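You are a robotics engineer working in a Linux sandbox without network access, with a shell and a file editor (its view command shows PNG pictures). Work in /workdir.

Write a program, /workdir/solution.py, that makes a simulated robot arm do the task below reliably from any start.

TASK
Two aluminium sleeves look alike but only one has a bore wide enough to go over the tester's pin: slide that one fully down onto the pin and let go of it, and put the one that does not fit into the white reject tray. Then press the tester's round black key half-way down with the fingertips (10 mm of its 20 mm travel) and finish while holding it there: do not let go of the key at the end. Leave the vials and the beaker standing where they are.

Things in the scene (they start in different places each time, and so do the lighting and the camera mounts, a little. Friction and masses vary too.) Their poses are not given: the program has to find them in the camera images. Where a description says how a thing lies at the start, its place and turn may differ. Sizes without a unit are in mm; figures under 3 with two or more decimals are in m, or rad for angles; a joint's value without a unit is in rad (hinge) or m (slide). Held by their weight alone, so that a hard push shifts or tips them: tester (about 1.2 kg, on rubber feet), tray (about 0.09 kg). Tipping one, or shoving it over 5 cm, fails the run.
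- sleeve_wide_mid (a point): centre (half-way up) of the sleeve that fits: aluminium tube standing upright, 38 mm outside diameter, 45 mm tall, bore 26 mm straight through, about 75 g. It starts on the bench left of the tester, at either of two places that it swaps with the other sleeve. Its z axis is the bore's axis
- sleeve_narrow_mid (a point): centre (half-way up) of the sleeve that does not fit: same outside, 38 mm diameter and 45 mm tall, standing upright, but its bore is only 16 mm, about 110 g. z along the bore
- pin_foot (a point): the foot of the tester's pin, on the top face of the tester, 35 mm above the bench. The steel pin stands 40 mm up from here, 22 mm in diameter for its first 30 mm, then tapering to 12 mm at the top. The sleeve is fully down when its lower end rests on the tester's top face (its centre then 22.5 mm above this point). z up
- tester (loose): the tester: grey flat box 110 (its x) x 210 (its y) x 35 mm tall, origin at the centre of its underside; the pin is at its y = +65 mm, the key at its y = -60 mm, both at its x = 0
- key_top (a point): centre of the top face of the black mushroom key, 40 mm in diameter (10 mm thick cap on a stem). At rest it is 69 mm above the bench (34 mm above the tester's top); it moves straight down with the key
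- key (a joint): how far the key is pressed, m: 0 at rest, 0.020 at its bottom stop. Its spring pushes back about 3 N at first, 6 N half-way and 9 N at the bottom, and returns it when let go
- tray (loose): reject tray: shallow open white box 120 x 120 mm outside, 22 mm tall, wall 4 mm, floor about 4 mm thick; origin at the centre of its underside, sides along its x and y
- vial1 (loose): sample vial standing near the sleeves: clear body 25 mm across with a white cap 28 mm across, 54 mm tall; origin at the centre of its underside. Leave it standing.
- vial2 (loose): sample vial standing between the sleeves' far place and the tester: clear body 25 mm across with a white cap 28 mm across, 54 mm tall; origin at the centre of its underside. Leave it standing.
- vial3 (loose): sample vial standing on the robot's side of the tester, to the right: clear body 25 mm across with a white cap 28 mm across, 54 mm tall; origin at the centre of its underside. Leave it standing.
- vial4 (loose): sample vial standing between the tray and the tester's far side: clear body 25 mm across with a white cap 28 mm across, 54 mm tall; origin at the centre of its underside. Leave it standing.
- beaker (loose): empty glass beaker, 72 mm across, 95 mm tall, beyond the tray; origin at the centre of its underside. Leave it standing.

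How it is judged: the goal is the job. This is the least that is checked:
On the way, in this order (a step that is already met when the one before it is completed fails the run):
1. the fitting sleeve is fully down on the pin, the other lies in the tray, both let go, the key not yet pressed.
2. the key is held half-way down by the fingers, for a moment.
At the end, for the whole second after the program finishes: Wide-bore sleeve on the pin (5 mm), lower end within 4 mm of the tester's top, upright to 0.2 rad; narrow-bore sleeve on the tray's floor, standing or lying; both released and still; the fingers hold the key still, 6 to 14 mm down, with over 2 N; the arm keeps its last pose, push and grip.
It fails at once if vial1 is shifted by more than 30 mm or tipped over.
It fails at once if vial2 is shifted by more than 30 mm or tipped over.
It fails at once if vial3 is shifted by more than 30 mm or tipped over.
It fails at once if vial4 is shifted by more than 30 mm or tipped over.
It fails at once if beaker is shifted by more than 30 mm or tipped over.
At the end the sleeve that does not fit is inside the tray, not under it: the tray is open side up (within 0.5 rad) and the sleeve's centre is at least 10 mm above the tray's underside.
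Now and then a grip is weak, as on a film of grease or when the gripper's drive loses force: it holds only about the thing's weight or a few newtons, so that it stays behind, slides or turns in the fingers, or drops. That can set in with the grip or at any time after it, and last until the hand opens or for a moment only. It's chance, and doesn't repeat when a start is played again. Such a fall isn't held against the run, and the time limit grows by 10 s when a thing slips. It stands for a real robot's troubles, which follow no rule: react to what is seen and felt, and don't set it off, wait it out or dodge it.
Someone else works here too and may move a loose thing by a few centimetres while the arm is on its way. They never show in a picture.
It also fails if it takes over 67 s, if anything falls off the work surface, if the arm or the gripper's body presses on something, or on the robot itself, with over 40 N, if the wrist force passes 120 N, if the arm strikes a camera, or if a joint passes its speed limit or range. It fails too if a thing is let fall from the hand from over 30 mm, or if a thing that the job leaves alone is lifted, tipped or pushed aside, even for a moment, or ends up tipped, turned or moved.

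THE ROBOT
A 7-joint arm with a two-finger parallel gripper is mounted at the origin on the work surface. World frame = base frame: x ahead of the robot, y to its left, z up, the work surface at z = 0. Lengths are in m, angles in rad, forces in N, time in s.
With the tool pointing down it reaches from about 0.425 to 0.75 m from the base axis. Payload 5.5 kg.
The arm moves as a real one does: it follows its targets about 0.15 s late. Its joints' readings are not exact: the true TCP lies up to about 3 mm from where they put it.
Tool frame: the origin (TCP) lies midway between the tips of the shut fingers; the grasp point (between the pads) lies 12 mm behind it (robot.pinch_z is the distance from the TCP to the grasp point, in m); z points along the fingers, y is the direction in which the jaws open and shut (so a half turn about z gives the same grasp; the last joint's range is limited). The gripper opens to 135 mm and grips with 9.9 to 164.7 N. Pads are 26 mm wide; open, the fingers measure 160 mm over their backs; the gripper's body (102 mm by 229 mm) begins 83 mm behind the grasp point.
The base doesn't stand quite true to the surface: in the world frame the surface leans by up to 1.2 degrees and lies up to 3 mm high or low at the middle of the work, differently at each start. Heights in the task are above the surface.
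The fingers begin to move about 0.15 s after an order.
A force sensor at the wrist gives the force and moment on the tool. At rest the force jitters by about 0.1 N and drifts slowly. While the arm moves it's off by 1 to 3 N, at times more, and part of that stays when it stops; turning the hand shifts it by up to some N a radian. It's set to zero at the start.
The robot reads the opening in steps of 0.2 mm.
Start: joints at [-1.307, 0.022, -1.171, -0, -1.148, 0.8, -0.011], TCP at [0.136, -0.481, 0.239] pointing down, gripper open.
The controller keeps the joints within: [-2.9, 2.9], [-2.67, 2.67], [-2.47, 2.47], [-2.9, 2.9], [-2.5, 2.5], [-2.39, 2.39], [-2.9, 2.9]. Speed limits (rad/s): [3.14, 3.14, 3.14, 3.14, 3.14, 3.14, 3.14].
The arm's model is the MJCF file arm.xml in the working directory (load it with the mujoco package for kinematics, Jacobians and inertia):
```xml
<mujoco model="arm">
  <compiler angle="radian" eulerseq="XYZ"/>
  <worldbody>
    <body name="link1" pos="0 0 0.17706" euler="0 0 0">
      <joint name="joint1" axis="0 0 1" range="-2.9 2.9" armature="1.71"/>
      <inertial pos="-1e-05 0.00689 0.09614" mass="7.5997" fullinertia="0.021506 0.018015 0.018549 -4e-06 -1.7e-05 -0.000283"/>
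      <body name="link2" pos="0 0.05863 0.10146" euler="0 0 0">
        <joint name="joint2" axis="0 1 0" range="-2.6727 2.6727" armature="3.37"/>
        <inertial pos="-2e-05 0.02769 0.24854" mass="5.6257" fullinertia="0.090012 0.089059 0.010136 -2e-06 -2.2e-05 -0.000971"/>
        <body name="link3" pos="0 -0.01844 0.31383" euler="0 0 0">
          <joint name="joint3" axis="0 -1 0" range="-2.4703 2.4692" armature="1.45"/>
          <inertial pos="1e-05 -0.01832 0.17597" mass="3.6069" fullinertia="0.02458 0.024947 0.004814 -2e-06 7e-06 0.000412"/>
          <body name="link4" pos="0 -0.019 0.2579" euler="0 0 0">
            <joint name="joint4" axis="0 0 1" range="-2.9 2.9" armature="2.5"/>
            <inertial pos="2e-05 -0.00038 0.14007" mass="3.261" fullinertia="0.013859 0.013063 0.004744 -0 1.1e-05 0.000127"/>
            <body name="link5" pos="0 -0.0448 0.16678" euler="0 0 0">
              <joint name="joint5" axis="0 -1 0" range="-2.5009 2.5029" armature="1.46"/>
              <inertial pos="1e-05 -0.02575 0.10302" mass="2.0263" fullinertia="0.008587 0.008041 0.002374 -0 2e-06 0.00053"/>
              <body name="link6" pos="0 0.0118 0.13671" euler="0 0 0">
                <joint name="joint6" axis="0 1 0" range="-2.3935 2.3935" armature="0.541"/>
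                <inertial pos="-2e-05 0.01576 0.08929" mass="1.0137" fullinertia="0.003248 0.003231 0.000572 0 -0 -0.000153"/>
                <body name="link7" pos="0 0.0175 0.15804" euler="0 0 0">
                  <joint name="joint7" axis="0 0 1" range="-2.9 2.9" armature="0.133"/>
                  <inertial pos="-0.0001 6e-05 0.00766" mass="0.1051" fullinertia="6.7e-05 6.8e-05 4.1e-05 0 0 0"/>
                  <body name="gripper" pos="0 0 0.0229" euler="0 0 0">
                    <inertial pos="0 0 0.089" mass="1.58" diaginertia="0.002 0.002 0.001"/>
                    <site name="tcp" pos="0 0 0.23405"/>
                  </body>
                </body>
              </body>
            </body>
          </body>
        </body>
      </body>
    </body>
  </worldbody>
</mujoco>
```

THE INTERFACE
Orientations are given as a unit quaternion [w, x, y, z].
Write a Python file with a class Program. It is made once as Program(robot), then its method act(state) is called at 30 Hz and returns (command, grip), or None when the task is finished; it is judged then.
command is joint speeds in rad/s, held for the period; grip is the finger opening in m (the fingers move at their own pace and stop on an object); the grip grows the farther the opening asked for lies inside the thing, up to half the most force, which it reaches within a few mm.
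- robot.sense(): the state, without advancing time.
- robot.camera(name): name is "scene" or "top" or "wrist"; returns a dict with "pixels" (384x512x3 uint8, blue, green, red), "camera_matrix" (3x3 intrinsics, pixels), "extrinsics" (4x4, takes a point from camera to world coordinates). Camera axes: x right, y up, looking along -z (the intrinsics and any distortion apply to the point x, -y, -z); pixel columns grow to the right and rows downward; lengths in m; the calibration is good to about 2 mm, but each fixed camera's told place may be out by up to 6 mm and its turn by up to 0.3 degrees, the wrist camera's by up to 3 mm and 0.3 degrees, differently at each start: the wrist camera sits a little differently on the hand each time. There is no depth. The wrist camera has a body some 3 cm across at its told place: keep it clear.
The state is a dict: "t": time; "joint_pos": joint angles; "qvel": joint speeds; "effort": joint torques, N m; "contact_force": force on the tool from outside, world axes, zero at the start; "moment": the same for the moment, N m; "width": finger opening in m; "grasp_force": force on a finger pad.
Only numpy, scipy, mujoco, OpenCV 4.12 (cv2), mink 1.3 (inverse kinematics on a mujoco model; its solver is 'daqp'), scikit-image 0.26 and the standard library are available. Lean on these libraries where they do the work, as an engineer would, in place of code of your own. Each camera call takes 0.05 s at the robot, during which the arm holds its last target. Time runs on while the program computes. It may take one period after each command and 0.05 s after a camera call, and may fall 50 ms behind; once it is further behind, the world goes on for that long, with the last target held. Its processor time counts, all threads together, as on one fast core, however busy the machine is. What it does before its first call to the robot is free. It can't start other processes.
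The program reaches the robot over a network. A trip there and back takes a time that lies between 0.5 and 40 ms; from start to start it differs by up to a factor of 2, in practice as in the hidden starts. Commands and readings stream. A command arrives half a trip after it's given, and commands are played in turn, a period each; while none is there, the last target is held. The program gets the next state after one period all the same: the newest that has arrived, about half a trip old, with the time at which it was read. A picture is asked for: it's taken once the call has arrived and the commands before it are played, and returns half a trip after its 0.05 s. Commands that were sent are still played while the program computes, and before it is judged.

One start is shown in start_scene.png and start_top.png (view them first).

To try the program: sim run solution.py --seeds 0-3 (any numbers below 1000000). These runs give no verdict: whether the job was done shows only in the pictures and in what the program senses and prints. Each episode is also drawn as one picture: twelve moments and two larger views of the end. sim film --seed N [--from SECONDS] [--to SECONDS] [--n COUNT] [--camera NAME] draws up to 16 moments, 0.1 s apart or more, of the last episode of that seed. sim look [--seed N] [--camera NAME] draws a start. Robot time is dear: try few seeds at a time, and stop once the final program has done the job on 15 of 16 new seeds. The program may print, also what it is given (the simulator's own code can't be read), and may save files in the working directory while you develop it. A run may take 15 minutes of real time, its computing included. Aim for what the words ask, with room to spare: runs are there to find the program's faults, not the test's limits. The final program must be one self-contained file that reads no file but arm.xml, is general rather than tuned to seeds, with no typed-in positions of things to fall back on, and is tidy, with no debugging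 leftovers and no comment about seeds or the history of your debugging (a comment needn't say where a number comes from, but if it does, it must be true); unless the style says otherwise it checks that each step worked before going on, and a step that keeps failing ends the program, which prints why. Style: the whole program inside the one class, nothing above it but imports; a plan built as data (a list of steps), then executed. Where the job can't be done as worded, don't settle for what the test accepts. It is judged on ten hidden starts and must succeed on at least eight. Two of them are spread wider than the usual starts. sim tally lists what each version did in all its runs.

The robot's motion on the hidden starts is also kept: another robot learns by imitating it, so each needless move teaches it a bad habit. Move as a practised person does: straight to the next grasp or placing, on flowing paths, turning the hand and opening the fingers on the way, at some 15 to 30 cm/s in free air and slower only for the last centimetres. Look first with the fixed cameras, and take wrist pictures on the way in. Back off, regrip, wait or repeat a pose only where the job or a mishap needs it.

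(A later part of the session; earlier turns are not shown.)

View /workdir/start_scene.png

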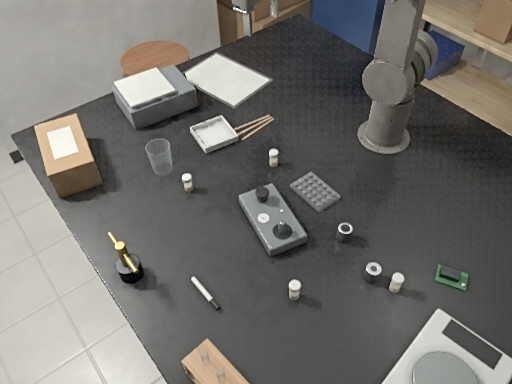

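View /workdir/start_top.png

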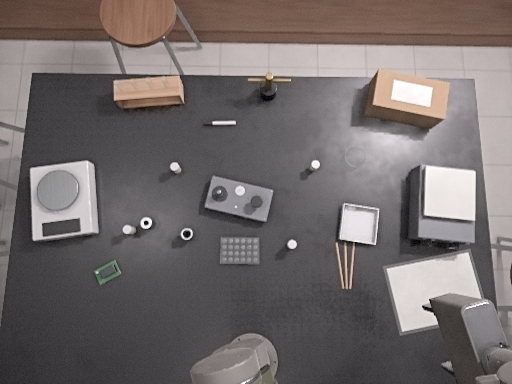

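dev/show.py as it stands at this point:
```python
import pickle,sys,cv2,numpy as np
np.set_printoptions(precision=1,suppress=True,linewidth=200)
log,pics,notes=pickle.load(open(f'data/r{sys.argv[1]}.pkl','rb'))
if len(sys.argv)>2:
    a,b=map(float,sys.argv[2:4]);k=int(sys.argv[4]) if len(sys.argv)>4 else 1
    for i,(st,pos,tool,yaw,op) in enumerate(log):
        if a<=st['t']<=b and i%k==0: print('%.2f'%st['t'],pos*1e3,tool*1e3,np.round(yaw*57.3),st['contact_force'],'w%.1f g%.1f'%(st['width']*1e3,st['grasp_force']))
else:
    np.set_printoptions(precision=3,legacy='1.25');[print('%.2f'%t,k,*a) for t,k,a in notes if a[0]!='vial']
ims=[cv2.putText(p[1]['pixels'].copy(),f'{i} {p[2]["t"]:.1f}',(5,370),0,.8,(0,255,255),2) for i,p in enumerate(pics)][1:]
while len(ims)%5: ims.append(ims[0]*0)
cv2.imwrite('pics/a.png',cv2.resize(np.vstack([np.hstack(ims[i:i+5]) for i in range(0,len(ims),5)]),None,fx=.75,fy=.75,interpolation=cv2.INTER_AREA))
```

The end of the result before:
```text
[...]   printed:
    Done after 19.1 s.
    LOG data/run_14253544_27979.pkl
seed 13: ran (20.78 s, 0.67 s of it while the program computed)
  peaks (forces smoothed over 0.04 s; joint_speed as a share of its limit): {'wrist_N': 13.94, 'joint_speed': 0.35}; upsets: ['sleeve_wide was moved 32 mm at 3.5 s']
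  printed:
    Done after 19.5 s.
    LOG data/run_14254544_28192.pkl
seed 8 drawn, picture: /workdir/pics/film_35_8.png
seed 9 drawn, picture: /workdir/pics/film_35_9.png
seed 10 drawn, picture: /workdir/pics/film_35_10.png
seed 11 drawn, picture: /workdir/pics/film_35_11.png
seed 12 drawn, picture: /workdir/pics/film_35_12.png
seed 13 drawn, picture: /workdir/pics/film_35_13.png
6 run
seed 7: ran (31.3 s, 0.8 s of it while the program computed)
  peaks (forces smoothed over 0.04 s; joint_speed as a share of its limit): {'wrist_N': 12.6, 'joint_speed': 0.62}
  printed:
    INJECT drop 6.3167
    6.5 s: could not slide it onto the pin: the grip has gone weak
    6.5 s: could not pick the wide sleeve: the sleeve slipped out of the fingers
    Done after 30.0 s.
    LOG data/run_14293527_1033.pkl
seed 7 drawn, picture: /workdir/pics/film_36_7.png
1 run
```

```bash
cd /workdir; sim film --seed 7 --from 6 --to 17 --n 16; python dev/show.py i7 | cut -c1-220 | head -70; python dev/show.py 9 12 15 2; python dev/show.py 13 2.8 6 2;  python dev/show.py 8 9 13 2
```

```text
picture: /workdir/pics/part_0_7.png
0.03 2 yaw 0.0 0.033 0.033
3.48 3 wide sleeve 0.92195106 (array([ 0.343,  0.256,  0.004, -0.   ]), array([3.718, 0.797, 3.979]), 1.0, 1.0)
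3.48 3 yaw 0.0 0.033 0.033
3.58 3 yaw 0.0 0.033 0.033
3.84 4 wide sleeve 0.9244278 (array([ 0.344,  0.257,  0.004, -0.   ]), array([ 0.622,  1.052, -0.155]), 0.9861111111111112, 1.0)
3.84 4 yaw 0.0 0.033 0.033
3.93 4 yaw 0.0 0.033 0.033
4.40 5 wide sleeve 0.9238796 (array([ 0.449,  0.206,  0.002, -0.   ]), array([ 0.83 ,  1.088, -1.673]), 0.9861111111111112, 1.0)
4.40 5 yaw 0.0 0.033 0.033
4.49 5 yaw 0.0 0.033 0.033
5.39 6 grip (array([ 0.001, -0.001,  0.   ,  0.   ]), 0.7962962962962963)
7.35 7 on pin None
7.35 7 cands [(0.18067977, array([0.488, 0.179, 0.002, 0.   ]), False), (0.8238254, array([0.519, 0.16 , 0.002, 2.356]), True)]
7.35 7 sighting 0.8220183 [0.481 0.158 0.001 2.356] True
7.35 7 lying [0.481 0.158 0.001 2.356] [[-0.785 -0.6  ]
 [-0.785 -0.45 ]
 [-0.785 -0.3  ]
 [ 2.356 -0.6  ]
 [ 2.356 -0.45 ]
 [ 2.356 -0.3  ]] [0.004 0.009 0.016 0.029 0.029 0.029] 2
13.07 7 touch -0.002931883468181559 [ 1.306 -0.5    7.592]
13.91 7 yaw 0.0 0.023918747083893903 0.033
14.94 8 wide sleeve 0.93025446 (array([0.697, 0.078, 0.036, 2.356]), array([ 5.053, -4.049, -0.67 ]), 0.9583333333333334, 1.0)
14.94 8 yaw 0.0 0.021771039440577667 0.033
15.03 8 yaw 0.0 0.021771039440577667 0.033
16.17 9 grip (array([ 0.001, -0.001,  0.   ,  0.   ]), 0.9245283018867925)
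17.73 10 tester 0.47428232 (array([ 0.687,  0.014,  0.001, -0.158]), array([2.974, 1.67 , 1.011]), 0.9154929577464789, 0.5338345864661654)
17.82 10 seat 0.58572 0.58572 [-1.5  0.   0. ]
19.09 10 touch 0.0014920043608396757 [-1.445 -0.18   7.933]
19.59 11 on pin (array([ 0., -0.,  0., -0.]), 0.9242424242424242)
19.59 11 yaw 0.0 0.028489386214922918 0.033
20.48 12 narrow sleeve 0.91313607 (array([ 0.444,  0.312,  0.005, -0.   ]), array([ 0.016, -1.183,  0.99 ]), 1.0, 1.0)
20.48 12 yaw 0.0 0.028859295011241945 0.033
20.57 12 yaw 0.0 0.028859295011241945 0.033
20.61 12 yaw 0.0 0.028859295011241945 0.033
20.84 13 narrow sleeve 0.9245082 (array([ 0.444,  0.313,  0.006, -0.   ]), array([0.369, 1.012, 0.816]), 1.0, 1.0)
20.84 13 yaw 0.0 0.028196170693177716 0.033
20.93 13 yaw 0.0 0.028196170693177716 0.033
20.97 13 yaw 0.0 0.029392540946184764 0.033
21.37 14 narrow sleeve 0.9243018 (array([ 0.555, -0.271,  0.   , -0.   ]), array([ 0.69 ,  1.523, -1.905]), 0.9861111111111112, 1.0)
21.37 14 yaw 0.0 0.02844018216747301 0.033
21.47 14 yaw 0.0 0.02844018216747301 0.033
21.50 14 yaw -0.19999999999999996 0.01601935052071521 0.033
22.70 15 grip (array([ 0.001, -0.001, -0.001, -0.   ]), 0.7741935483870968)
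22.70 15 yaw 0.0 0.030999999999999986 0.033
25.26 16 tray 0.46341962 (array([ 0.555, -0.271, -0.004,  0.203]), array([ 3.297, -2.526, -3.969]), 1.0, 0.5263157894736842)
25.26 16 yaw 0.0 0.031 0.033
25.36 16 seat 0.42523605 0.42523605 [0.  1.5 0. ]
25.36 16 yaw 0.0 0.031 0.033
25.59 17 tray 0.5577986 (array([ 0.555, -0.271, -0.004,  0.198]), array([-0.737, -0.189,  0.264]), 1.0, 0.618421052631579)
25.59 17 yaw 0.0 0.03126417925870774 0.033
25.68 17 seat 0.2717793 0.18352664 [-18.   10.5   0. ]
25.68 17 yaw 0.0 0.03126417925870774 0.033
26.72 17 touch -0.0007440569420177484 [-0.933  0.005  8.845]
27.22 18 in tray [2684, 1648, 907, 478]
28.07 19 tester 0.34120786 (array([ 0.684,  0.014,  0.004, -0.149]), array([-3.021,  0.299,  2.684]), 1.0, 0.5590551181102362)
28.43 20 tester 0.4599551 (array([ 0.685,  0.014,  0.004, -0.15 ]), array([ 0.558, -0.274,  0.409]), 0.831858407079646, 0.849624060150376)
28.66 21 tester 0.47229677 (array([ 0.685,  0.014,  0.004, -0.15 ]), array([ 0.291,  0.125, -0.436]), 0.8303571428571429, 0.8421052631578947)
29.99 21 key -0.0031591462076588084 (5.088363938226018, 5.4535797162679955)
12.06 [335.6 302.5  16.2] [336.  302.8  18.1] [42.  0.] [-2.8  2.4 -1. ] w61.9 g0.0
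12.12 [335.6 302.5  16.2] [336.  302.9  17.4] [42.  0.] [-2.9  2.7 -0.6] w61.3 g0.0
12.19 [335.6 302.5  16.2] [336.1 303.   17.1] [42.  0.] [-2.7  2.7 -0.4] w52.4 g0.0
12.26 [335.6 302.5  16.2] [336.1 303.   16.9] [42.  0.] [-2.6  2.6 -0.4] w40.1 g0.3
12.32 [335.6 302.5  16.2] [336.3 303.2  16.9] [42.  0.] [-3.2  2.3  3.2] w36.5 g82.3
12.45 [335.9 301.9  19.8] [336.5 303.4  16.9] [42.  0.] [-3.8  2.   6.7] w36.5 g82.3
12.52 [335.9 301.9  26.2] [336.6 303.4  16.8] [42.  0.] [-2.7  2.4  1.3] w36.3 g19.9
12.58 [335.9 301.9  16.8] [336.6 303.4  16.8] [42.  0.] [-2.8  2.5  1. ] w36.3 g16.8
12.65 [335.9 301.9  16.8] [336.6 303.4  16.8] [42.  0.] [-2.9  2.5  0.9] w36.3 g16.7
12.72 [335.9 301.9  16.8] [336.6 303.4  16.8] [42.  0.] [-2.4  2.8 -0.2] w37.1 g0.0
12.78 [335.8 302.2  17.2] [336.6 303.4  16.8] [42.  0.] [-2.7  2.6 -0.2] w45.9 g0.0
12.90 [335.8 302.2  17.2] [336.6 303.4  16.8] [42.  0.] [-2.8  2.7  0.1] w60.2 g0.0
12.97 [335.8 302.2  17.2] [336.2 303.1  16.8] [42.  0.] [-2.8  2.6 -0.3] w61.6 g0.0
13.03 [335.8 302.2  17.2] [335.6 302.6  16.8] [42.  0.] [-3.3  2.3 -0.6] w61.2 g0.0
13.10 [335.8 302.2  17.2] [335.9 302.8  16.9] [42.  0.] [-2.8  2.9 -0.2] w52.4 g0.0
13.17 [335.8 302.2  17.2] [336.  302.9  16.9] [42.  0.] [-2.7  2.5 -0.4] w40.1 g0.0
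13.23 [335.8 302.2  17.2] [335.9 302.9  16.9] [42.  0.] [-2.7  2.6 -1.5] w35.9 g82.3
13.36 [336.  301.6  20.9] [336.2 303.1  17.7] [42.  0.] [-3.   2.5 -1.4] w35.9 g82.3
13.43 [336.2 301.   29.5] [336.2 303.1  18.1] [41.  0.] [-3.   2.8 -1.5] w35.9 g82.3
13.49 [336.5 300.3  42.2] [335.6 302.6  19.3] [41.  0.] [-2.6  3.1 -2.1] w35.9 g82.3
13.56 [336.7 299.7  55.6] [334.8 301.6  23.5] [41.  0.] [-3.2  3.2 -4.1] w35.9 g82.3
13.62 [337.3 297.9  68.9] [334.8 300.7  33.2] [40.  0.] [-2.6  3.3 -2.7] w35.9 g82.3
13.69 [339.7 291.6  81. ] [335.4 300.2  45.9] [39.  0.] [-3.1  2.9 -1.9] w35.9 g82.3
13.76 [343.8 280.7  91.6] [336.9 298.8  59.5] [36.  0.] [-2.7  4.5 -1.5] w35.9 g82.3
13.82 [349.3 265.8 100.9] [339.2 294.4  72.5] [34.  0.] [-2.8  4.3 -1.1] w35.9 g82.3
13.89 [355.2 249.9 108.7] [342.7 286.   84.1] [32.  0.] [-3.3  3.9 -0.3] w35.9 g82.3
13.96 [361.4 233.3 114.8] [347.3 274.1  94.4] [30.  0.] [-2.4  3.6 -0.9] w35.9 g82.3
14.03 [367.7 216.3 118.9] [352.7 260.  103.2] [28.  0.] [-3.4  3.7 -0. ] w35.9 g82.3
14.09 [374.1 199.  121.4] [358.5 244.4 110.3] [25.  0.] [-3.5  3.8 -0.1] w35.9 g82.3
14.16 [380.6 181.5 122.6] [364.6 227.9 115.7] [23.  0.] [-2.2  3.1 -0.9] w35.9 g82.3
14.22 [387.1 164.  123. ] [371.  211.  119.5] [21.  0.] [-3.2  2.9 -0.7] w35.9 g82.3
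14.29 [393.6 146.5 123.2] [377.9 194.  122.4] [19.  0.] [-2.9  2.6 -1.6] w35.9 g82.3
14.36 [400.1 129.  123.4] [385.  176.9 124.4] [17.  0.] [-1.   3.3 -1. ] w35.9 g82.3
14.43 [406.5 111.5 123.5] [391.9 159.5 125.5] [14.  0.] [-1.1  2.3 -0.5] w35.9 g82.3
14.49 [412.9  93.9 123.6] [398.3 141.9 125.8] [12.  0.] [-1.8  2.9 -1.9] w35.9 g82.3
14.56 [419.3  76.4 123.7] [403.8 124.  125.8] [10.  0.] [ 0.   3.5 -1.8] w35.9 g82.3
14.62 [425.7  58.9 123.9] [409.1 106.2 126.7] [8. 0.] [-1.9  2.5 -1.3] w35.9 g82.3
14.69 [432.1  41.3 124. ] [414.3  88.5 127.7] [5. 0.] [-0.9  2.1 -0.5] w35.9 g82.3
14.76 [438.5  23.8 124.1] [419.9  70.9 128. ] [3. 0.] [-1.9  2.5 -1.8] w35.9 g82.3
14.82 [444.9   6.3 124.2] [426.4  53.5 128.3] [1. 0.] [-1.7  2.6 -0.6] w35.9 g82.3
14.89 [451.3 -11.3 124.3] [432.9  36.1 128.5] [-1.  0.] [-1.3  2.6 -1. ] w35.9 g82.3
14.96 [457.7 -28.8 124.5] [439.3  18.6 128.7] [-3.  0.] [-0.5  3.2 -1.7] w35.9 g82.3
2.84 [429.6 -52.6 172.1] [ 410.6 -101.7  182.5] [-35.   0.] [ 0.4 -1.1  1.3] w61.9 g0.0
2.91 [436.2 -35.3 169.9] [417.1 -84.4 180.5] [-34.   0.] [ 0.3 -1.3  0.4] w61.9 g0.0
2.98 [442.8 -17.9 167.6] [422.8 -67.  177.3] [-32.   0.] [ 1.1 -1.5  0.3] w61.9 g0.0
3.04 [449.4  -0.6 165.4] [427.8 -49.6 173.3] [-31.   0.] [-0.2 -1.3 -0.6] w61.9 g0.0
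3.11 [456.   16.7 163.1] [433.7 -32.4 170.2] [-30.   0.] [-0.8 -1.7  0.6] w61.9 g0.0
3.17 [462.7  34.  160.8] [440.7 -15.3 167.8] [-28.   0.] [-0.  -1.4 -0.3] w61.9 g0.0
3.24 [469.3  51.3 158.5] [448.    1.8 165.6] [-27.   0.] [ 1.3 -1.4  1.2] w61.9 g0.0
3.31 [475.9  68.6 156.2] [455.7  19.  163.4] [-26.   0.] [ 0.2 -2.1 -0.6] w61.9 g0.0
3.38 [482.5  85.9 153.9] [463.7  36.3 161.2] [-25.   0.] [ 0.8 -1.5 -0.8] w61.9 g0.0
3.44 [489.1 103.2 151.6] [471.4  53.7 159.1] [-23.   0.] [ 1.3 -2.5 -0.7] w61.9 g0.0
3.51 [495.7 120.5 149.3] [477.9  71.  156.9] [-22.   0.] [-0.2 -0.4  0.6] w61.9 g0.0
3.58 [502.3 137.8 146.9] [484.5  88.3 154.7] [-21.   0.] [ 1.3 -1.1 -0.5] w61.9 g0.0
3.64 [509.  155.1 144.6] [491.1 105.6 152.5] [-19.   0.] [ 0.9 -1.7 -1.1] w61.9 g0.0
3.77 [514.2 172.8 141.8] [503.8 138.4 148.1] [-17.   0.] [ 1.7  2.1 -0. ] w61.9 g0.0
3.84 [519.5 190.5 139. ] [507.4 149.4 146.6] [-14.   0.] [ 0.  -2.4  0.1] w61.9 g0.0
3.91 [524.7 207.9 136.1] [511.2 162.  144.8] [-9.  0.] [ 0.3 -3.1  0.9] w61.9 g0.0
3.98 [529.2 223.2 133. ] [516.2 177.2 142.5] [-6.  0.] [ 1.  -3.3  1. ] w61.9 g0.0
4.04 [533.  235.8 128.7] [521.5 193.6 139.9] [-3.  0.] [ 0.3 -2.3  0.1] w61.9 g0.0
4.17 [536.  245.8 119.6] [529.2 219.4 134.9] [-1.  0.] [ 2.6 -0.5 -0.7] w61.9 g0.0
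4.23 [538.3 253.3 112.9] [531.6 228.6 132.1] [1. 0.] [ 1.1 -1.8  1.4] w61.9 g0.0
4.30 [539.9 258.6 109. ] [534.1 237.7 126.7] [0. 0.] [ 2.  -2.3  0.4] w61.9 g0.0
4.37 [540.9 261.8 102.8] [536.3 245.9 120.3] [-1.  0.] [ 0.9 -1.8 -0.3] w61.9 g0.0
4.43 [541.4 263.5  96.4] [538.1 252.6 114.4] [-4.  0.] [ 2.6 -2.3  0.9] w61.9 g0.0
4.50 [541.5 264.   89.9] [538.6 257.1 108.5] [-8.  0.] [ 2.5 -1.5 -0.1] w61.9 g0.0
4.57 [541.6 264.2  83.4] [538.6 259.9 103.6] [-13.   0.] [ 0.5 -2.7  0.4] w61.9 g0.0
4.63 [541.6 264.2  76.8] [540.9 262.5  99.7] [-17.   0.] [ 2.1 -1.2  0.4] w61.9 g0.0
4.70 [541.6 264.2  70.9] [542.2 263.9  94.1] [-21.   0.] [ 1.3 -2.   0.3] w61.9 g0.0
4.77 [541.6 263.9  66.3] [542.4 264.3  87.8] [-24.   0.] [ 1.2 -1.7 -0.2] w61.9 g0.0
4.89 [541.6 263.6  62.6] [542.4 264.5  77.6] [-27.   0.] [ 1.3 -1.8 -0.7] w61.9 g0.0
4.96 [541.6 263.6  58.1] [542.4 264.5  74.3] [-29.   0.] [ 0.6 -1.6  0.2] w61.9 g0.0
5.03 [541.6 263.5  49. ] [542.5 264.5  70.9] [-30.   0.] [ 0.7 -1.9  0.7] w61.9 g0.0
5.09 [541.6 263.5  39.9] [542.6 264.6  66.8] [-31.   0.] [ 1.2 -2.7  1.2] w61.9 g0.0
5.16 [541.6 263.5  32.2] [542.7 264.7  60.3] [-31.   0.] [ 1.7 -1.   1.2] w61.9 g0.0
5.22 [541.6 263.5  26.1] [542.8 264.7  52.3] [-31.   0.] [ 1.  -1.5  0. ] w61.9 g0.0
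5.29 [541.6 263.5  22.2] [542.9 264.7  43.4] [-31.   0.] [ 1.1 -0.7 -0.1] w61.9 g0.0
5.36 [541.6 263.5  20. ] [542.6 264.6  35.3] [-31.   0.] [ 0.9 -2.2 -0. ] w61.9 g0.0
5.42 [541.6 263.5  19.2] [542.2 264.4  29. ] [-31.   0.] [ 0.1 -1.3 -0.8] w61.9 g0.0
5.49 [541.6 263.5  19.2] [542.  264.3  24.7] [-31.   0.] [ 0.5 -1.1 -0.5] w61.9 g0.0
5.56 [541.6 263.5  19.2] [541.9 264.3  22.2] [-31.   0.] [ 0.9 -1.6 -0.3] w61.9 g0.0
5.62 [541.6 263.5  19.2] [541.9 264.3  21. ] [-31.   0.] [ 0.6 -1.4  0.2] w61.9 g0.0
5.69 [541.6 263.5  19.2] [542.  264.3  20.5] [-31.   0.] [ 0.9 -1.5  0.1] w58.7 g0.0
5.76 [541.6 263.5  19.2] [542.  264.3  20.3] [-31.   0.] [ 1.1 -1.4  0.1] w48.0 g0.0
5.83 [541.6 263.5  19.2] [542.  264.3  20.1] [-31.   0.] [ 0.9 -1.3  1.9] w37.1 g82.8
5.89 [541.6 263.2  20.4] [542.  264.3  20.1] [-31.   0.] [ 0.8 -1.7  2.3] w37.0 g82.4
9.05 [487.6 174.8 115.6] [503.4 155.7  95.5] [10.  0.] [7.4 0.3 0.1] w61.9 g0.0
9.12 [476.3 188.5 119.7] [499.9 159.7 103.2] [5. 0.] [ 7.8 -1.2  0.8] w61.9 g0.0
9.23 [465.6 201.5 122.2] [488.4 174.6 114.5] [-0.  0.] [ 4.6  2.4 -0.2] w61.9 g0.0
9.30 [456.7 212.4 123.2] [483.  183.2 119.4] [-5.  0.] [6.5 0.4 0.3] w61.9 g0.0
9.37 [449.5 221.2 121.8] [476.8 193.7 123.8] [-10.   0.] [7.1 1.2 1.9] w61.9 g0.0
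9.43 [443.9 228.  115.5] [468.5 204.  125.9] [-13.   0.] [ 5.1  1.  -0.5] w61.9 g0.0
9.50 [439.8 233.  104.3] [459.4 212.8 125.6] [-16.   0.] [3.8 2.9 1.2] w61.9 g0.0
9.57 [437.2 236.2  91.9] [450.9 219.8 121.7] [-19.   0.] [3.4 0.8 2.1] w61.9 g0.0
9.63 [435.8 237.9  81. ] [445.1 225.6 113.8] [-20.   0.] [4.  0.7 1.5] w61.9 g0.0
9.70 [435.2 238.7  72.1] [439.8 229.2 103.3] [-22.   0.] [ 2.5 -0.5 -0.3] w61.9 g0.0
9.77 [435.  238.5  63.9] [437.  231.9  93.4] [-22.   0.] [4.3 0.5 0.3] w61.9 g0.0
9.89 [435.  238.3  52.5] [436.1 234.9  80.5] [-23.   0.] [ 4.  -0.8  0.3] w61.9 g0.0
9.96 [435.  238.2  42.6] [436.8 236.1  74.2] [-23.   0.] [4.4 0.1 1.6] w61.9 g0.0
10.03 [435.  238.2  34. ] [437.2 237.   64.5] [-23.   0.] [ 4.  -0.1  0.4] w61.9 g0.0
10.09 [435.  238.2  26.8] [436.8 237.4  53.6] [-23.   0.] [ 3.9  0.3 -0.1] w61.9 g0.0
10.16 [435.  238.2  21.4] [436.2 237.6  43.4] [-23.   0.] [ 3.6 -0.2 -0.7] w61.9 g0.0
10.22 [435.  238.2  18.2] [435.8 237.8  34.6] [-23.   0.] [ 4.1 -0.6 -0.8] w61.9 g0.0
10.29 [435.  238.2  16.6] [435.5 238.   27.6] [-23.   0.] [3.9 0.5 0.3] w61.9 g0.0
10.36 [435.  238.2  16.2] [435.4 238.2  22.7] [-23.   0.] [ 3.8 -0.1 -0.9] w61.9 g0.0
10.43 [435.  238.2  16.2] [435.3 238.3  19.6] [-23.   0.] [ 3.7  0.2 -0.7] w61.9 g0.0
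10.49 [435.  238.2  16.2] [435.3 238.4  18.1] [-23.   0.] [ 3.7 -0.2 -0.6] w61.9 g0.0
10.56 [435.  238.2  16.2] [435.4 238.5  17.4] [-23.   0.] [ 3.9 -0.3 -0.1] w57.6 g0.0
10.62 [435.  238.2  16.2] [435.5 238.5  17.1] [-23.   0.] [ 4.1 -0.2  0.2] w46.5 g0.0
10.69 [435.  238.2  16.2] [435.5 238.6  17. ] [-23.   0.] [ 3.  -0.2  2. ] w36.0 g82.6
10.76 [435.  237.9  17.4] [435.6 238.6  17. ] [-23.   0.] [ 3.2 -0.7  4.2] w36.0 g82.3
10.88 [435.  237.2  23.5] [435.7 238.7  17. ] [-23.   0.] [ 3.4 -0.8  5.4] w36.0 g82.3
10.94 [435.1 236.5  34.5] [435.7 238.7  17. ] [-23.   0.] [ 3.5 -0.8  4.9] w36.0 g82.3
11.01 [435.2 235.9  47.9] [435.9 238.8  17.2] [-24.   0.] [ 4.2  0.1 -4.1] w36.0 g82.3
11.07 [435.2 235.2  61.2] [435.2 238.4  22.8] [-24.   0.] [ 4.4 -0.8 -4.8] w36.0 g82.3
11.14 [435.5 230.9  74.5] [433.9 237.7  34.5] [-24.   0.] [ 3.1 -0.2 -3.1] w36.0 g82.3
11.21 [436.2 221.7  85.4] [434.2 237.1  48.7] [-24.   0.] [ 2.4  0.7 -1.7] w36.0 g82.3
11.28 [437.3 207.6  95.5] [435.3 234.2  63. ] [-25.   0.] [ 4.5  3.1 -0. ] w36.0 g82.3
11.34 [438.5 191.2 104.3] [436.5 227.2  76.1] [-25.   0.] [ 4.1  0.3 -1.2] w36.0 g82.3
11.41 [439.8 173.9 111.4] [437.6 215.9  87.6] [-26.   0.] [ 3.8  1.  -0.8] w36.0 g82.3
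11.47 [441.2 156.1 116.6] [438.9 201.7  97.5] [-26.   0.] [ 4.5  0.4 -1. ] w36.0 g82.3
11.54 [442.6 137.8 120.1] [440.3 185.8 105.6] [-26.   0.] [ 4.8 -0.1 -0.2] w36.0 g82.3
11.61 [444.  119.3 122. ] [441.8 168.7 112.4] [-27.   0.] [ 3.9  0.3 -0.5] w36.0 g82.3
11.68 [445.4 100.7 122.9] [444.4 151.3 118.4] [-27.   0.] [ 4.  -0.5 -1.1] w36.0 g82.3
11.74 [446.8  82.1 123.3] [447.7 133.5 123.6] [-27.   0.] [ 4.5 -0.2  0.8] w36.0 g82.3
11.81 [448.2  63.5 123.5] [449.9 115.1 126.3] [-28.   0.] [ 4.1 -0.8  0.6] w36.0 g82.3
11.88 [449.6  44.9 123.6] [451.1  96.4 127.5] [-28.   0.] [ 3.4 -0.2 -0.1] w36.0 g82.3
11.94 [451.   26.3 123.8] [452.1  77.5 128.1] [-28.   0.] [ 4.2  0.1 -2.3] w36.0 g82.3
12.01 [452.4   7.7 123.9] [453.3  58.7 128.4] [-29.   0.] [ 3.7  0.2 -1.8] w36.0 g82.3
12.07 [453.9 -11.  124.1] [454.7  40.  128.6] [-29.   0.] [ 4.  -0.3 -2.6] w36.0 g82.3
12.14 [455.3 -29.6 124.3] [455.9  21.2 128.7] [-29.   0.] [ 2.7  0.4 -1.3] w36.0 g82.3
12.21 [456.7 -48.2 124.4] [456.4   2.5 128.7] [-30.   0.] [ 3.4  0.1 -1.2] w36.0 g82.3
12.28 [458.1 -66.8 124.6] [456.2 -16.1 128.6] [-30.   0.] [ 4.8 -0.1 -0.8] w36.0 g82.3
12.34 [459.5 -85.4 124.7] [455.3 -34.6 128.4] [-30.   0.] [2.4 0.5 0. ] w36.0 g82.3
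12.41 [ 460.9 -104.   124.9] [456.3 -53.1 128.6] [-31.   0.] [ 3.3 -1.9 -1.9] w36.0 g82.3
12.47 [ 462.3 -122.6  125. ] [458.  -71.6 128.9] [-31.   0.] [ 4.7 -0.5 -0.3] w36.0 g82.3
12.54 [ 463.7 -141.2  125.2] [459.5 -90.2 129.1] [-31.   0.] [ 3.9  0.4 -1.8] w36.0 g82.3
12.61 [ 465.1 -159.9  125.4] [ 460.9 -108.7  129.3] [-32.   0.] [ 3.1 -0.2 -1.8] w36.0 g82.3
12.68 [ 466.6 -178.5  125.5] [ 462.3 -127.3  129.6] [-32.   0.] [ 2.7 -0.3 -1.3] w36.0 g82.3
12.74 [ 468.  -197.1  125.7] [ 463.7 -145.8  129.8] [-32.   0.] [ 3.5 -0.5 -2. ] w36.0 g82.3
12.81 [ 469.4 -215.7  125.8] [ 465.2 -164.4  130. ] [-33.   0.] [ 3.6 -0.2 -0.6] w36.0 g82.3
12.88 [ 470.8 -234.3  126. ] [ 466.6 -183.   130.3] [-33.   0.] [ 3.9 -1.  -1.6] w36.0 g82.3
12.94 [ 472.2 -252.9  126.2] [ 468.1 -201.5  130.6] [-33.   0.] [ 4.  -0.2 -2.3] w36.0 g82.3
```

View /workdir/pics/part_0_7.png

```bash
cd /workdir; python dev/show.py i7 7 16 4; for s in 8 13; do python dev/show.py $s | grep -E "yaw|sleeve" | cut -c1-150; done; for s in 8 9 10 11 12 13; do python dev/show.py $s | grep -E "touch|key|pin|in tray" | cut -c1-150; done
```

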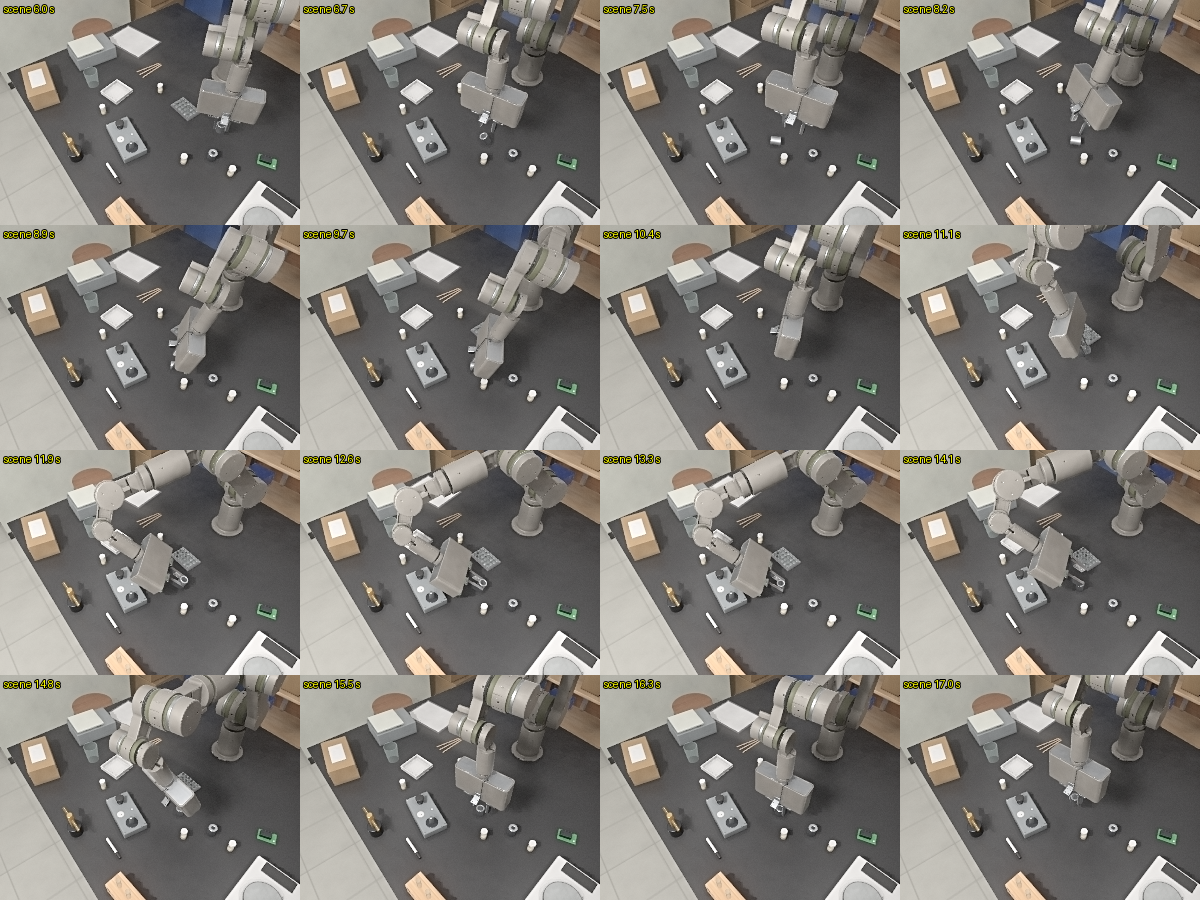

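```text
7.05 [499.5 220.  170.9] [512.7 199.9 161.6] [25.  0.] [-3.8  0.7  1.6] w61.9 g0.0
7.18 [495.1 225.9 171.6] [505.4 215.  167.1] [25.  0.] [-2.9  1.2  0.8] w61.9 g0.0
7.32 [494.1 227.2 171.6] [497.6 223.2 168.2] [25.  0.] [-3.2  1.6  0.4] w61.9 g0.0
7.62 [498.2 216.2 162.3] [494.7 227.2 172.3] [22. -3.] [-1.4  1.7  0.2] w61.9 g0.0
7.75 [508.2 190.7 151.4] [495.  222.7 169.1] [13. -9.] [-2.5  2.4 -0.3] w61.9 g0.0
7.88 [515.7 171.5 140.8] [502.3 205.7 159.5] [  2. -14.] [-2.9  1.4  0.8] w61.9 g0.0
8.02 [519.6 161.5 128. ] [511.  183.6 149.1] [-10. -16.] [-2.8 -0.8  1.1] w61.9 g0.0
8.15 [520.9 158.3 110.1] [514.8 167.2 136.5] [-21. -17.] [-3.6  0.6  0.4] w61.9 g0.0
8.28 [521.  158.   93.9] [517.4 160.1 123.7] [-31. -17.] [-2.  -0.3  0.4] w61.9 g0.0
8.42 [521.  158.   81.7] [520.6 159.4 106.3] [-38. -17.] [-1.8  2.6 -1.5] w61.9 g0.0
8.55 [521.  158.   72.3] [519.2 158.3  90.5] [-42. -17.] [-1.7  1.6 -0.4] w61.9 g0.0
8.68 [521. 158.  51.] [519.5 158.4  79.8] [-44. -17.] [-1.2  1.4  0. ] w61.9 g0.0
8.82 [521.  158.   32.3] [520.1 158.7  66. ] [-45. -17.] [-0.7  1.9  1. ] w61.9 g0.0
8.95 [521.  158.   19.5] [520.8 158.7  47.1] [-45. -17.] [-0.7  1.3  0.2] w61.9 g0.0
9.08 [521.  158.   14.4] [521.4 158.6  29.1] [-45. -17.] [-1.1  1.4 -1.3] w61.9 g0.0
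9.22 [521. 158.  14.] [521.2 158.2  19. ] [-45. -17.] [-0.8  0.8 -1.4] w61.9 g0.0
9.35 [521. 158.  14.] [521.3 158.2  15.8] [-45. -17.] [-1.2  0.9 -0.6] w61.8 g0.0
9.48 [521. 158.  14.] [521.4 158.2  15.1] [-45. -17.] [-2.3  0.2  0.1] w41.7 g0.1
9.68 [520.3 158.   17.7] [521.6 158.2  15. ] [-45. -17.] [-2.2  1.1  3.7] w36.0 g82.1
9.81 [519.  158.2  39. ] [521.6 158.2  15. ] [-46. -17.] [-2.2  1.   3.6] w36.0 g82.1
9.94 [516.5 158.4  65.7] [520.9 156.8  25.7] [-46. -16.] [-0.9  0.3 -2.2] w36.0 g82.1
10.07 [499.3 160.   92.4] [518.8 157.9  53.1] [-49. -12.] [-1.4  2.1 -1.7] w36.0 g82.1
10.21 [484.8 161.3 112.5] [508.3 159.   80. ] [-50.  -6.] [-1.1  1.6 -0.9] w36.0 g82.1
10.34 [478.8 161.9 122.9] [492.5 160.4 101.9] [-51.  -1.] [-2.3  1.2 -0.9] w36.0 g82.1
10.47 [477.8 162.  121.6] [484.  161.6 118.9] [-51.   5.] [-1.   0.3  0.7] w36.0 g82.1
10.61 [477.7 162.  115.7] [481.2 162.  123.6] [-51.  11.] [-0.4  0.3  1.1] w36.0 g82.1
10.74 [477.7 162.  108. ] [478.5 161.7 119.5] [-51.  17.] [-1.   0.6  0. ] w36.0 g82.1
10.88 [477.7 162.   99.7] [476.3 161.5 112.5] [-51.  22.] [-0.7  0.3 -0.3] w36.0 g82.1
11.01 [477.7 162.   91.6] [476.5 161.8 104.5] [-51.  28.] [ 0.9  0.9 -0.6] w36.0 g82.1
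11.14 [477.7 162.   83.9] [476.5 161.9  96.3] [-51.  34.] [-0.4  0.5 -1.5] w36.0 g82.1
11.28 [477.7 162.   76.3] [476.5 162.1  88.4] [-51.  39.] [ 0.  -0.3  0.2] w36.0 g82.1
11.41 [477.7 162.   70.2] [476.6 162.2  80.7] [-51.  45.] [-0.3 -0.6 -1.2] w36.0 g82.1
11.54 [477.7 162.   64.9] [476.6 162.4  74. ] [-51.  50.] [-0.3 -0.6 -0.6] w36.0 g82.1
11.68 [477.7 162.   52.3] [476.6 162.6  68. ] [-51.  53.] [ 0.5 -1.  -0.4] w36.0 g82.1
11.81 [477.7 162.   43.3] [476.7 162.8  58.3] [-51.  54.] [ 0.3 -0.9 -1.9] w36.0 g82.1
11.94 [477.7 162.   38.7] [476.7 162.7  48.1] [-51.  54.] [ 0.7 -0.5 -1.5] w36.0 g82.1
12.07 [477.7 162.   34. ] [477.5 162.4  41.8] [-51.  54.] [ 0.3 -0.5 -1.3] w36.0 g82.1
12.21 [477.7 162.   29.4] [478.6 162.1  37. ] [-51.  54.] [ 0.8 -0.5 -0.6] w36.0 g82.1
12.34 [477.7 162.   26.2] [479.5 162.1  33.2] [-51.  54.] [ 0.2 -0.4 -0.9] w36.0 g82.1
12.47 [477.7 162.   24.2] [480.1 162.2  30.3] [-51.  54.] [-0.1 -0.8 -0.7] w36.0 g82.1
12.61 [477.7 162.   22.6] [479.3 162.6  27.8] [-51.  54.] [ 0.6 -0.3 -1.2] w36.0 g82.1
12.74 [477.7 162.   21. ] [478.4 163.   26. ] [-51.  54.] [ 0.7  0.1 -0.7] w36.0 g82.1
12.88 [477.7 162.   19.4] [477.5 162.2  23.7] [-51.  54.] [ 0.4  0.1 -0.9] w36.0 g82.1
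13.01 [477.7 162.   17.8] [477.7 161.7  21.3] [-51.  54.] [ 0.5 -0.5 -0.9] w36.0 g82.1
13.14 [477.7 162.   20.5] [477.6 161.7  20.4] [-51.  54.] [ 1.8 -1.4 11.4] w36.0 g82.1
13.28 [477.7 162.   20.5] [477.6 161.7  20.2] [-51.  54.] [-2.5 -1.2  0.1] w39.3 g0.0
13.41 [477.7 162.   20.5] [477.7 161.7  20.2] [-51.  54.] [ 0.3 -0.7  0.5] w58.8 g0.0
13.54 [477.7 162.   24.2] [477.7 161.7  20.2] [-51.  54.] [ 0.2 -0.7  0. ] w61.8 g0.0
13.68 [477.7 162.   45.5] [477.7 161.7  20.4] [-51.  54.] [-0.8 -0.9 -1.7] w61.9 g0.0
13.81 [477.7 162.   72.2] [479.5 160.7  29.8] [-51.  54.] [ 2.2 -1.  -1.5] w61.9 g0.0
13.94 [479.4 159.9  98.2] [476.4 161.4  56.7] [-50.  53.] [-0.  -0.3 -0.7] w61.9 g0.0
14.07 [480.9 158.1 115.9] [479.4 160.2  86.2] [-44.  48.] [-0.8 -3.3 -1.3] w61.9 g0.0
14.21 [481.  158.  123.5] [483.1 160.  109.7] [-33.  42.] [-1.  -1.4  0.9] w61.9 g0.0
14.34 [481.  158.  115.5] [482.7 159.  120.6] [-22.  36.] [ 0.3 -0.9  0.9] w61.9 g0.0
14.47 [481.  158.  101.8] [479.3 159.1 119.5] [-10.  31.] [-1.2  0.2  1. ] w61.9 g0.0
14.61 [481. 158.  90.] [479.6 159.3 110.8] [ 0. 25.] [-0.1  1.7 -0.7] w61.9 g0.0
14.74 [481.  158.   80.4] [480.5 159.9  99.3] [ 8. 19.] [-1.7  1.5 -0.3] w61.9 g0.0
14.88 [481.  158.   72.1] [480.8 159.9  89.1] [14. 14.] [-1.4  1.9  1. ] w61.9 g0.0
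15.07 [484.4 155.3  68.3] [481.6 159.7  78.5] [17.  8.] [-1.7  1.3  0.6] w61.9 g0.0
15.20 [485.9 154.   60.9] [483.1 158.   74.5] [17.  3.] [-1.9  0.8  0.4] w61.9 g0.0
15.33 [486.  153.9  43.2] [485.9 156.2  68.7] [18.  1.] [-2.9  0.2  1.6] w61.9 g0.0
15.47 [486.  153.9  28.5] [484.2 155.4  55.1] [18.  1.] [-3.8  1.2  0.1] w61.9 g0.0
15.60 [486.  153.9  21.4] [483.4 155.2  39.4] [18.  0.] [-3.8  0.5 -0.4] w61.9 g0.0
15.73 [486.  153.9  20.2] [485.5 154.   27.8] [18.  0.] [-2.1 -0.7 -1.3] w61.9 g0.0
15.87 [486.  153.9  20.2] [485.9 153.8  22.8] [18.  0.] [-3.3  1.4  0. ] w61.9 g0.0
16.00 [486.  153.9  20.2] [486.2 154.   21.5] [18.  0.] [-3.   1.2  0.3] w53.8 g0.0
0.03 2 yaw 0.0 0.016452643726308912 0.029708159471838753
4.08 3 wide sleeve 0.34969625 (array([0.539, 0.281, 0.01 , 0.   ]), array([ 5.592, 14.13 , 10.   ]), 1.0, 0.3611111111111111)
4.08 3 yaw 0.0 0.01711104557761524 0.033
4.17 3 yaw 0.0 0.01711104557761524 0.033
4.21 3 yaw 0.0 0.01711104557761524 0.033
4.41 4 wide sleeve 0.91023624 (array([0.504, 0.153, 0.034, 0.   ]), array([  5.221,   2.841, -13.871]), 1.0, 1.0)
4.41 4 yaw -0.10000000000000009 0.017174023792837854 0.033
4.49 4 yaw -0.10000000000000009 0.017174023792837854 0.033
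4.53 4 yaw -0.10000000000000009 0.017174023792837854 0.033
8.78 9 yaw -0.9 0.015992469243982316 0.033
8.78 10 narrow sleeve 0.92152417 (array([ 0.435,  0.239, -0.001,  0.   ]), array([ 0.951,  3.126, -1.07 ]), 0.9583333333333334, 1.0)
8.78 10 yaw -0.9 0.016101684298503432 0.033
8.92 10 yaw -0.9 0.016101684298503432 0.033
9.15 11 narrow sleeve 0.930878 (array([ 0.435,  0.239, -0.   ,  0.   ]), array([-0.005,  0.298,  0.957]), 0.9305555555555556, 1.0)
9.15 11 yaw -0.9 0.01619414238394657 0.033
9.23 11 yaw -0.9 0.01619414238394657 0.033
9.77 12 narrow sleeve 0.9242964 (array([ 0.477, -0.316,  0.004,  0.   ]), array([ 0.028, -0.736, -3.062]), 1.0, 1.0)
9.77 12 yaw -0.9 0.015951919961462252 0.033
9.86 12 yaw -0.9 0.015951919961462252 0.033
10.76 13 yaw 0.0 0.0325 0.033
13.21 14 yaw 0.0 0.030615891170149706 0.033
13.29 14 yaw 0.0 0.030615891170149706 0.033
13.53 15 yaw 0.0 0.032349650863488115 0.033
13.62 15 yaw 0.0 0.032349650863488115 0.033
0.03 2 yaw -0.7000000000000001 0.016614956742176543 0.033
3.67 3 wide sleeve 0.9257486 (array([ 0.542,  0.265, -0.001,  0.   ]), array([-19.884, -27.662,  -1.061]), 1.0, 1.0)
3.67 3 yaw -0.3999999999999999 0.018402271394898508 0.033
3.77 3 yaw -0.3999999999999999 0.018402271394898508 0.033
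3.81 3 narrow sleeve 0.6670449 (array([ 0.502,  0.351,  0.   , -0.   ]), array([-3.993, -1.061,  0.413]), 1.0, 0.7222222222222222)
3.81 3 yaw -0.3999999999999999 0.018402271394898508 0.033
3.84 3 yaw -0.3999999999999999 0.018402271394898508 0.033
4.04 4 wide sleeve 0.78970665 (array([ 0.542,  0.264, -0.001,  0.   ]), array([-0.025, -0.6  ,  0.048]), 1.0, 0.8611111111111112)
4.04 4 yaw -0.3999999999999999 0.01850010775565556 0.033
4.13 4 yaw -0.3999999999999999 0.01850010775565556 0.033
4.17 4 narrow sleeve 0.8998843 (array([ 0.502,  0.351, -0.   , -0.   ]), array([ 0.102, -0.04 , -0.899]), 1.0, 1.0)
4.17 4 yaw -0.3999999999999999 0.01850010775565556 0.033
4.20 4 yaw -1.0 0.017181802070618403 0.021829230858645236
4.77 5 wide sleeve 0.9172938 (array([ 0.554, -0.024,  0.034,  0.   ]), array([ 0.043, -0.694,  0.87 ]), 0.9861111111111112, 1.0)
4.77 5 yaw -1.0 0.016806736225722707 0.021240906082225862
4.86 5 yaw -1.0 0.016806736225722707 0.021240906082225862
4.89 5 narrow sleeve 0.90485275 (array([ 0.502,  0.351, -0.002, -0.   ]), array([ 0.276, -0.391, -1.037]), 1.0, 1.0)
4.89 5 yaw -1.0 0.016806736225722707 0.021240906082225862
4.92 5 yaw -1.0 0.016806736225722707 0.021240906082225862
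9.81 10 yaw 0.0 0.030223510533567303 0.033
10.80 11 narrow sleeve 0.91255677 (array([ 0.501,  0.352, -0.001, -0.   ]), array([-1.312,  0.723,  0.921]), 1.0, 1.0)
10.80 11 yaw 0.0 0.02723113798265065 0.033
10.89 11 yaw 0.0 0.02723113798265065 0.033
10.93 11 yaw 0.0 0.02723113798265065 0.033
11.16 12 narrow sleeve 0.8519219 (array([ 0.501,  0.352, -0.001, -0.   ]), array([ 0.367, -0.148, -0.657]), 1.0, 0.9305555555555556)
11.16 12 yaw 0.0 0.027415523500937185 0.033
11.26 12 yaw 0.0 0.027415523500937185 0.033
11.29 12 yaw 0.0 0.027415523500937185 0.033
11.76 13 narrow sleeve 0.91610336 (array([ 0.396, -0.197,  0.006, -0.   ]), array([ 0.654, -0.817,  0.043]), 0.9722222222222222, 1.0)
11.76 13 yaw 0.0 0.030241406476627257 0.033
11.85 13 yaw 0.0 0.030241406476627257 0.033
11.88 13 yaw 0.0 0.030241406476627257 0.033
12.72 14 yaw 0.0 0.0325 0.033
14.64 15 yaw 0.0 0.0306187128054531 0.033
14.74 15 yaw 0.0 0.0306187128054531 0.033
15.01 16 yaw 0.0 0.032801957338164246 0.033
15.10 16 yaw 0.0 0.032801957338164246 0.033
15.57 17 yaw 0.0 0.033 0.033
15.66 17 yaw 0.0 0.033 0.033
8.28 8 touch 0.0006878614308128556 [-1.924 -0.272 11.395]
8.78 9 on pin (array([-0.   ,  0.   , -0.001,  0.   ]), 0.6515151515151515)
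14.48 15 touch 0.0006943422375621129 [-0.395  2.232 14.932]
14.98 16 in tray [2104, 1256, 822, 578]
18.00 19 key -0.0004794919308305917 (5.193861130692505, 5.506112466355262)
9.01 8 touch -0.0024508534673309892 [ 0.168  2.067 10.142]
9.54 9 on pin (array([-0.002,  0.   , -0.001,  0.   ]), 0.8636363636363636)
12.55 13 touch 0.0006546343355843982 [ 0.128 -0.267  1.481]
17.17 17 touch 9.284730676585237e-05 [-1.668  1.438 10.997]
17.67 18 in tray [1766, 1039, 602, 371]
20.18 21 key 0.001631432495672297 (5.042325164821055, 5.555245063522989)
8.49 8 touch 0.0014474133279367904 [-1.765  1.141  9.825]
8.99 9 on pin (array([-0.   , -0.   ,  0.001, -0.   ]), 0.7272727272727273)
11.87 13 touch 0.0009295418817595116 [ 0.246  0.073 -0.141]
17.07 18 touch -0.0014577427391334295 [-2.266  2.318 10.385]
17.57 19 in tray [1950, 973, 518, 245]
20.21 22 key 0.0006913495246779339 (5.980697976228804, 5.610852309946495)
9.03 8 touch -0.0007089835750774542 [-2.059 -0.166  8.347]
9.53 9 on pin (array([-0.001, -0.   , -0.001, -0.   ]), 0.6417910447761194)
17.38 16 touch -0.0011666843230445298 [-2.699  1.078 10.548]
17.88 17 in tray [2030, 1245, 860, 636]
20.80 20 key 0.0020488346475307784 (5.756114547713362, 5.46479262177769)
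8.35 7 touch -0.001037320671965887 [-2.826 -0.488  8.88 ]
8.88 8 on pin (array([-0.001,  0.   , -0.001,  0.   ]), 0.7391304347826086)
15.27 15 touch 0.0008081172673745016 [-3.735  0.786 13.297]
15.77 16 in tray [2560, 1699, 1136, 745]
19.09 17 key -0.0014065407734414198 (5.183172052272107, 5.343605319838218)
9.31 9 touch -0.0006590590467547147 [-0.811 -0.172  4.948]
9.81 10 on pin (array([ 0., -0.,  0.,  0.]), 0.796875)
16.62 17 touch -0.0003653668157917525 [ 0.757  1.392 10.23 ]
17.16 18 in tray [1896, 1075, 631, 393]
19.48 20 key -0.001549295692678379 (4.838864324427814, 5.4676184648269555)
```

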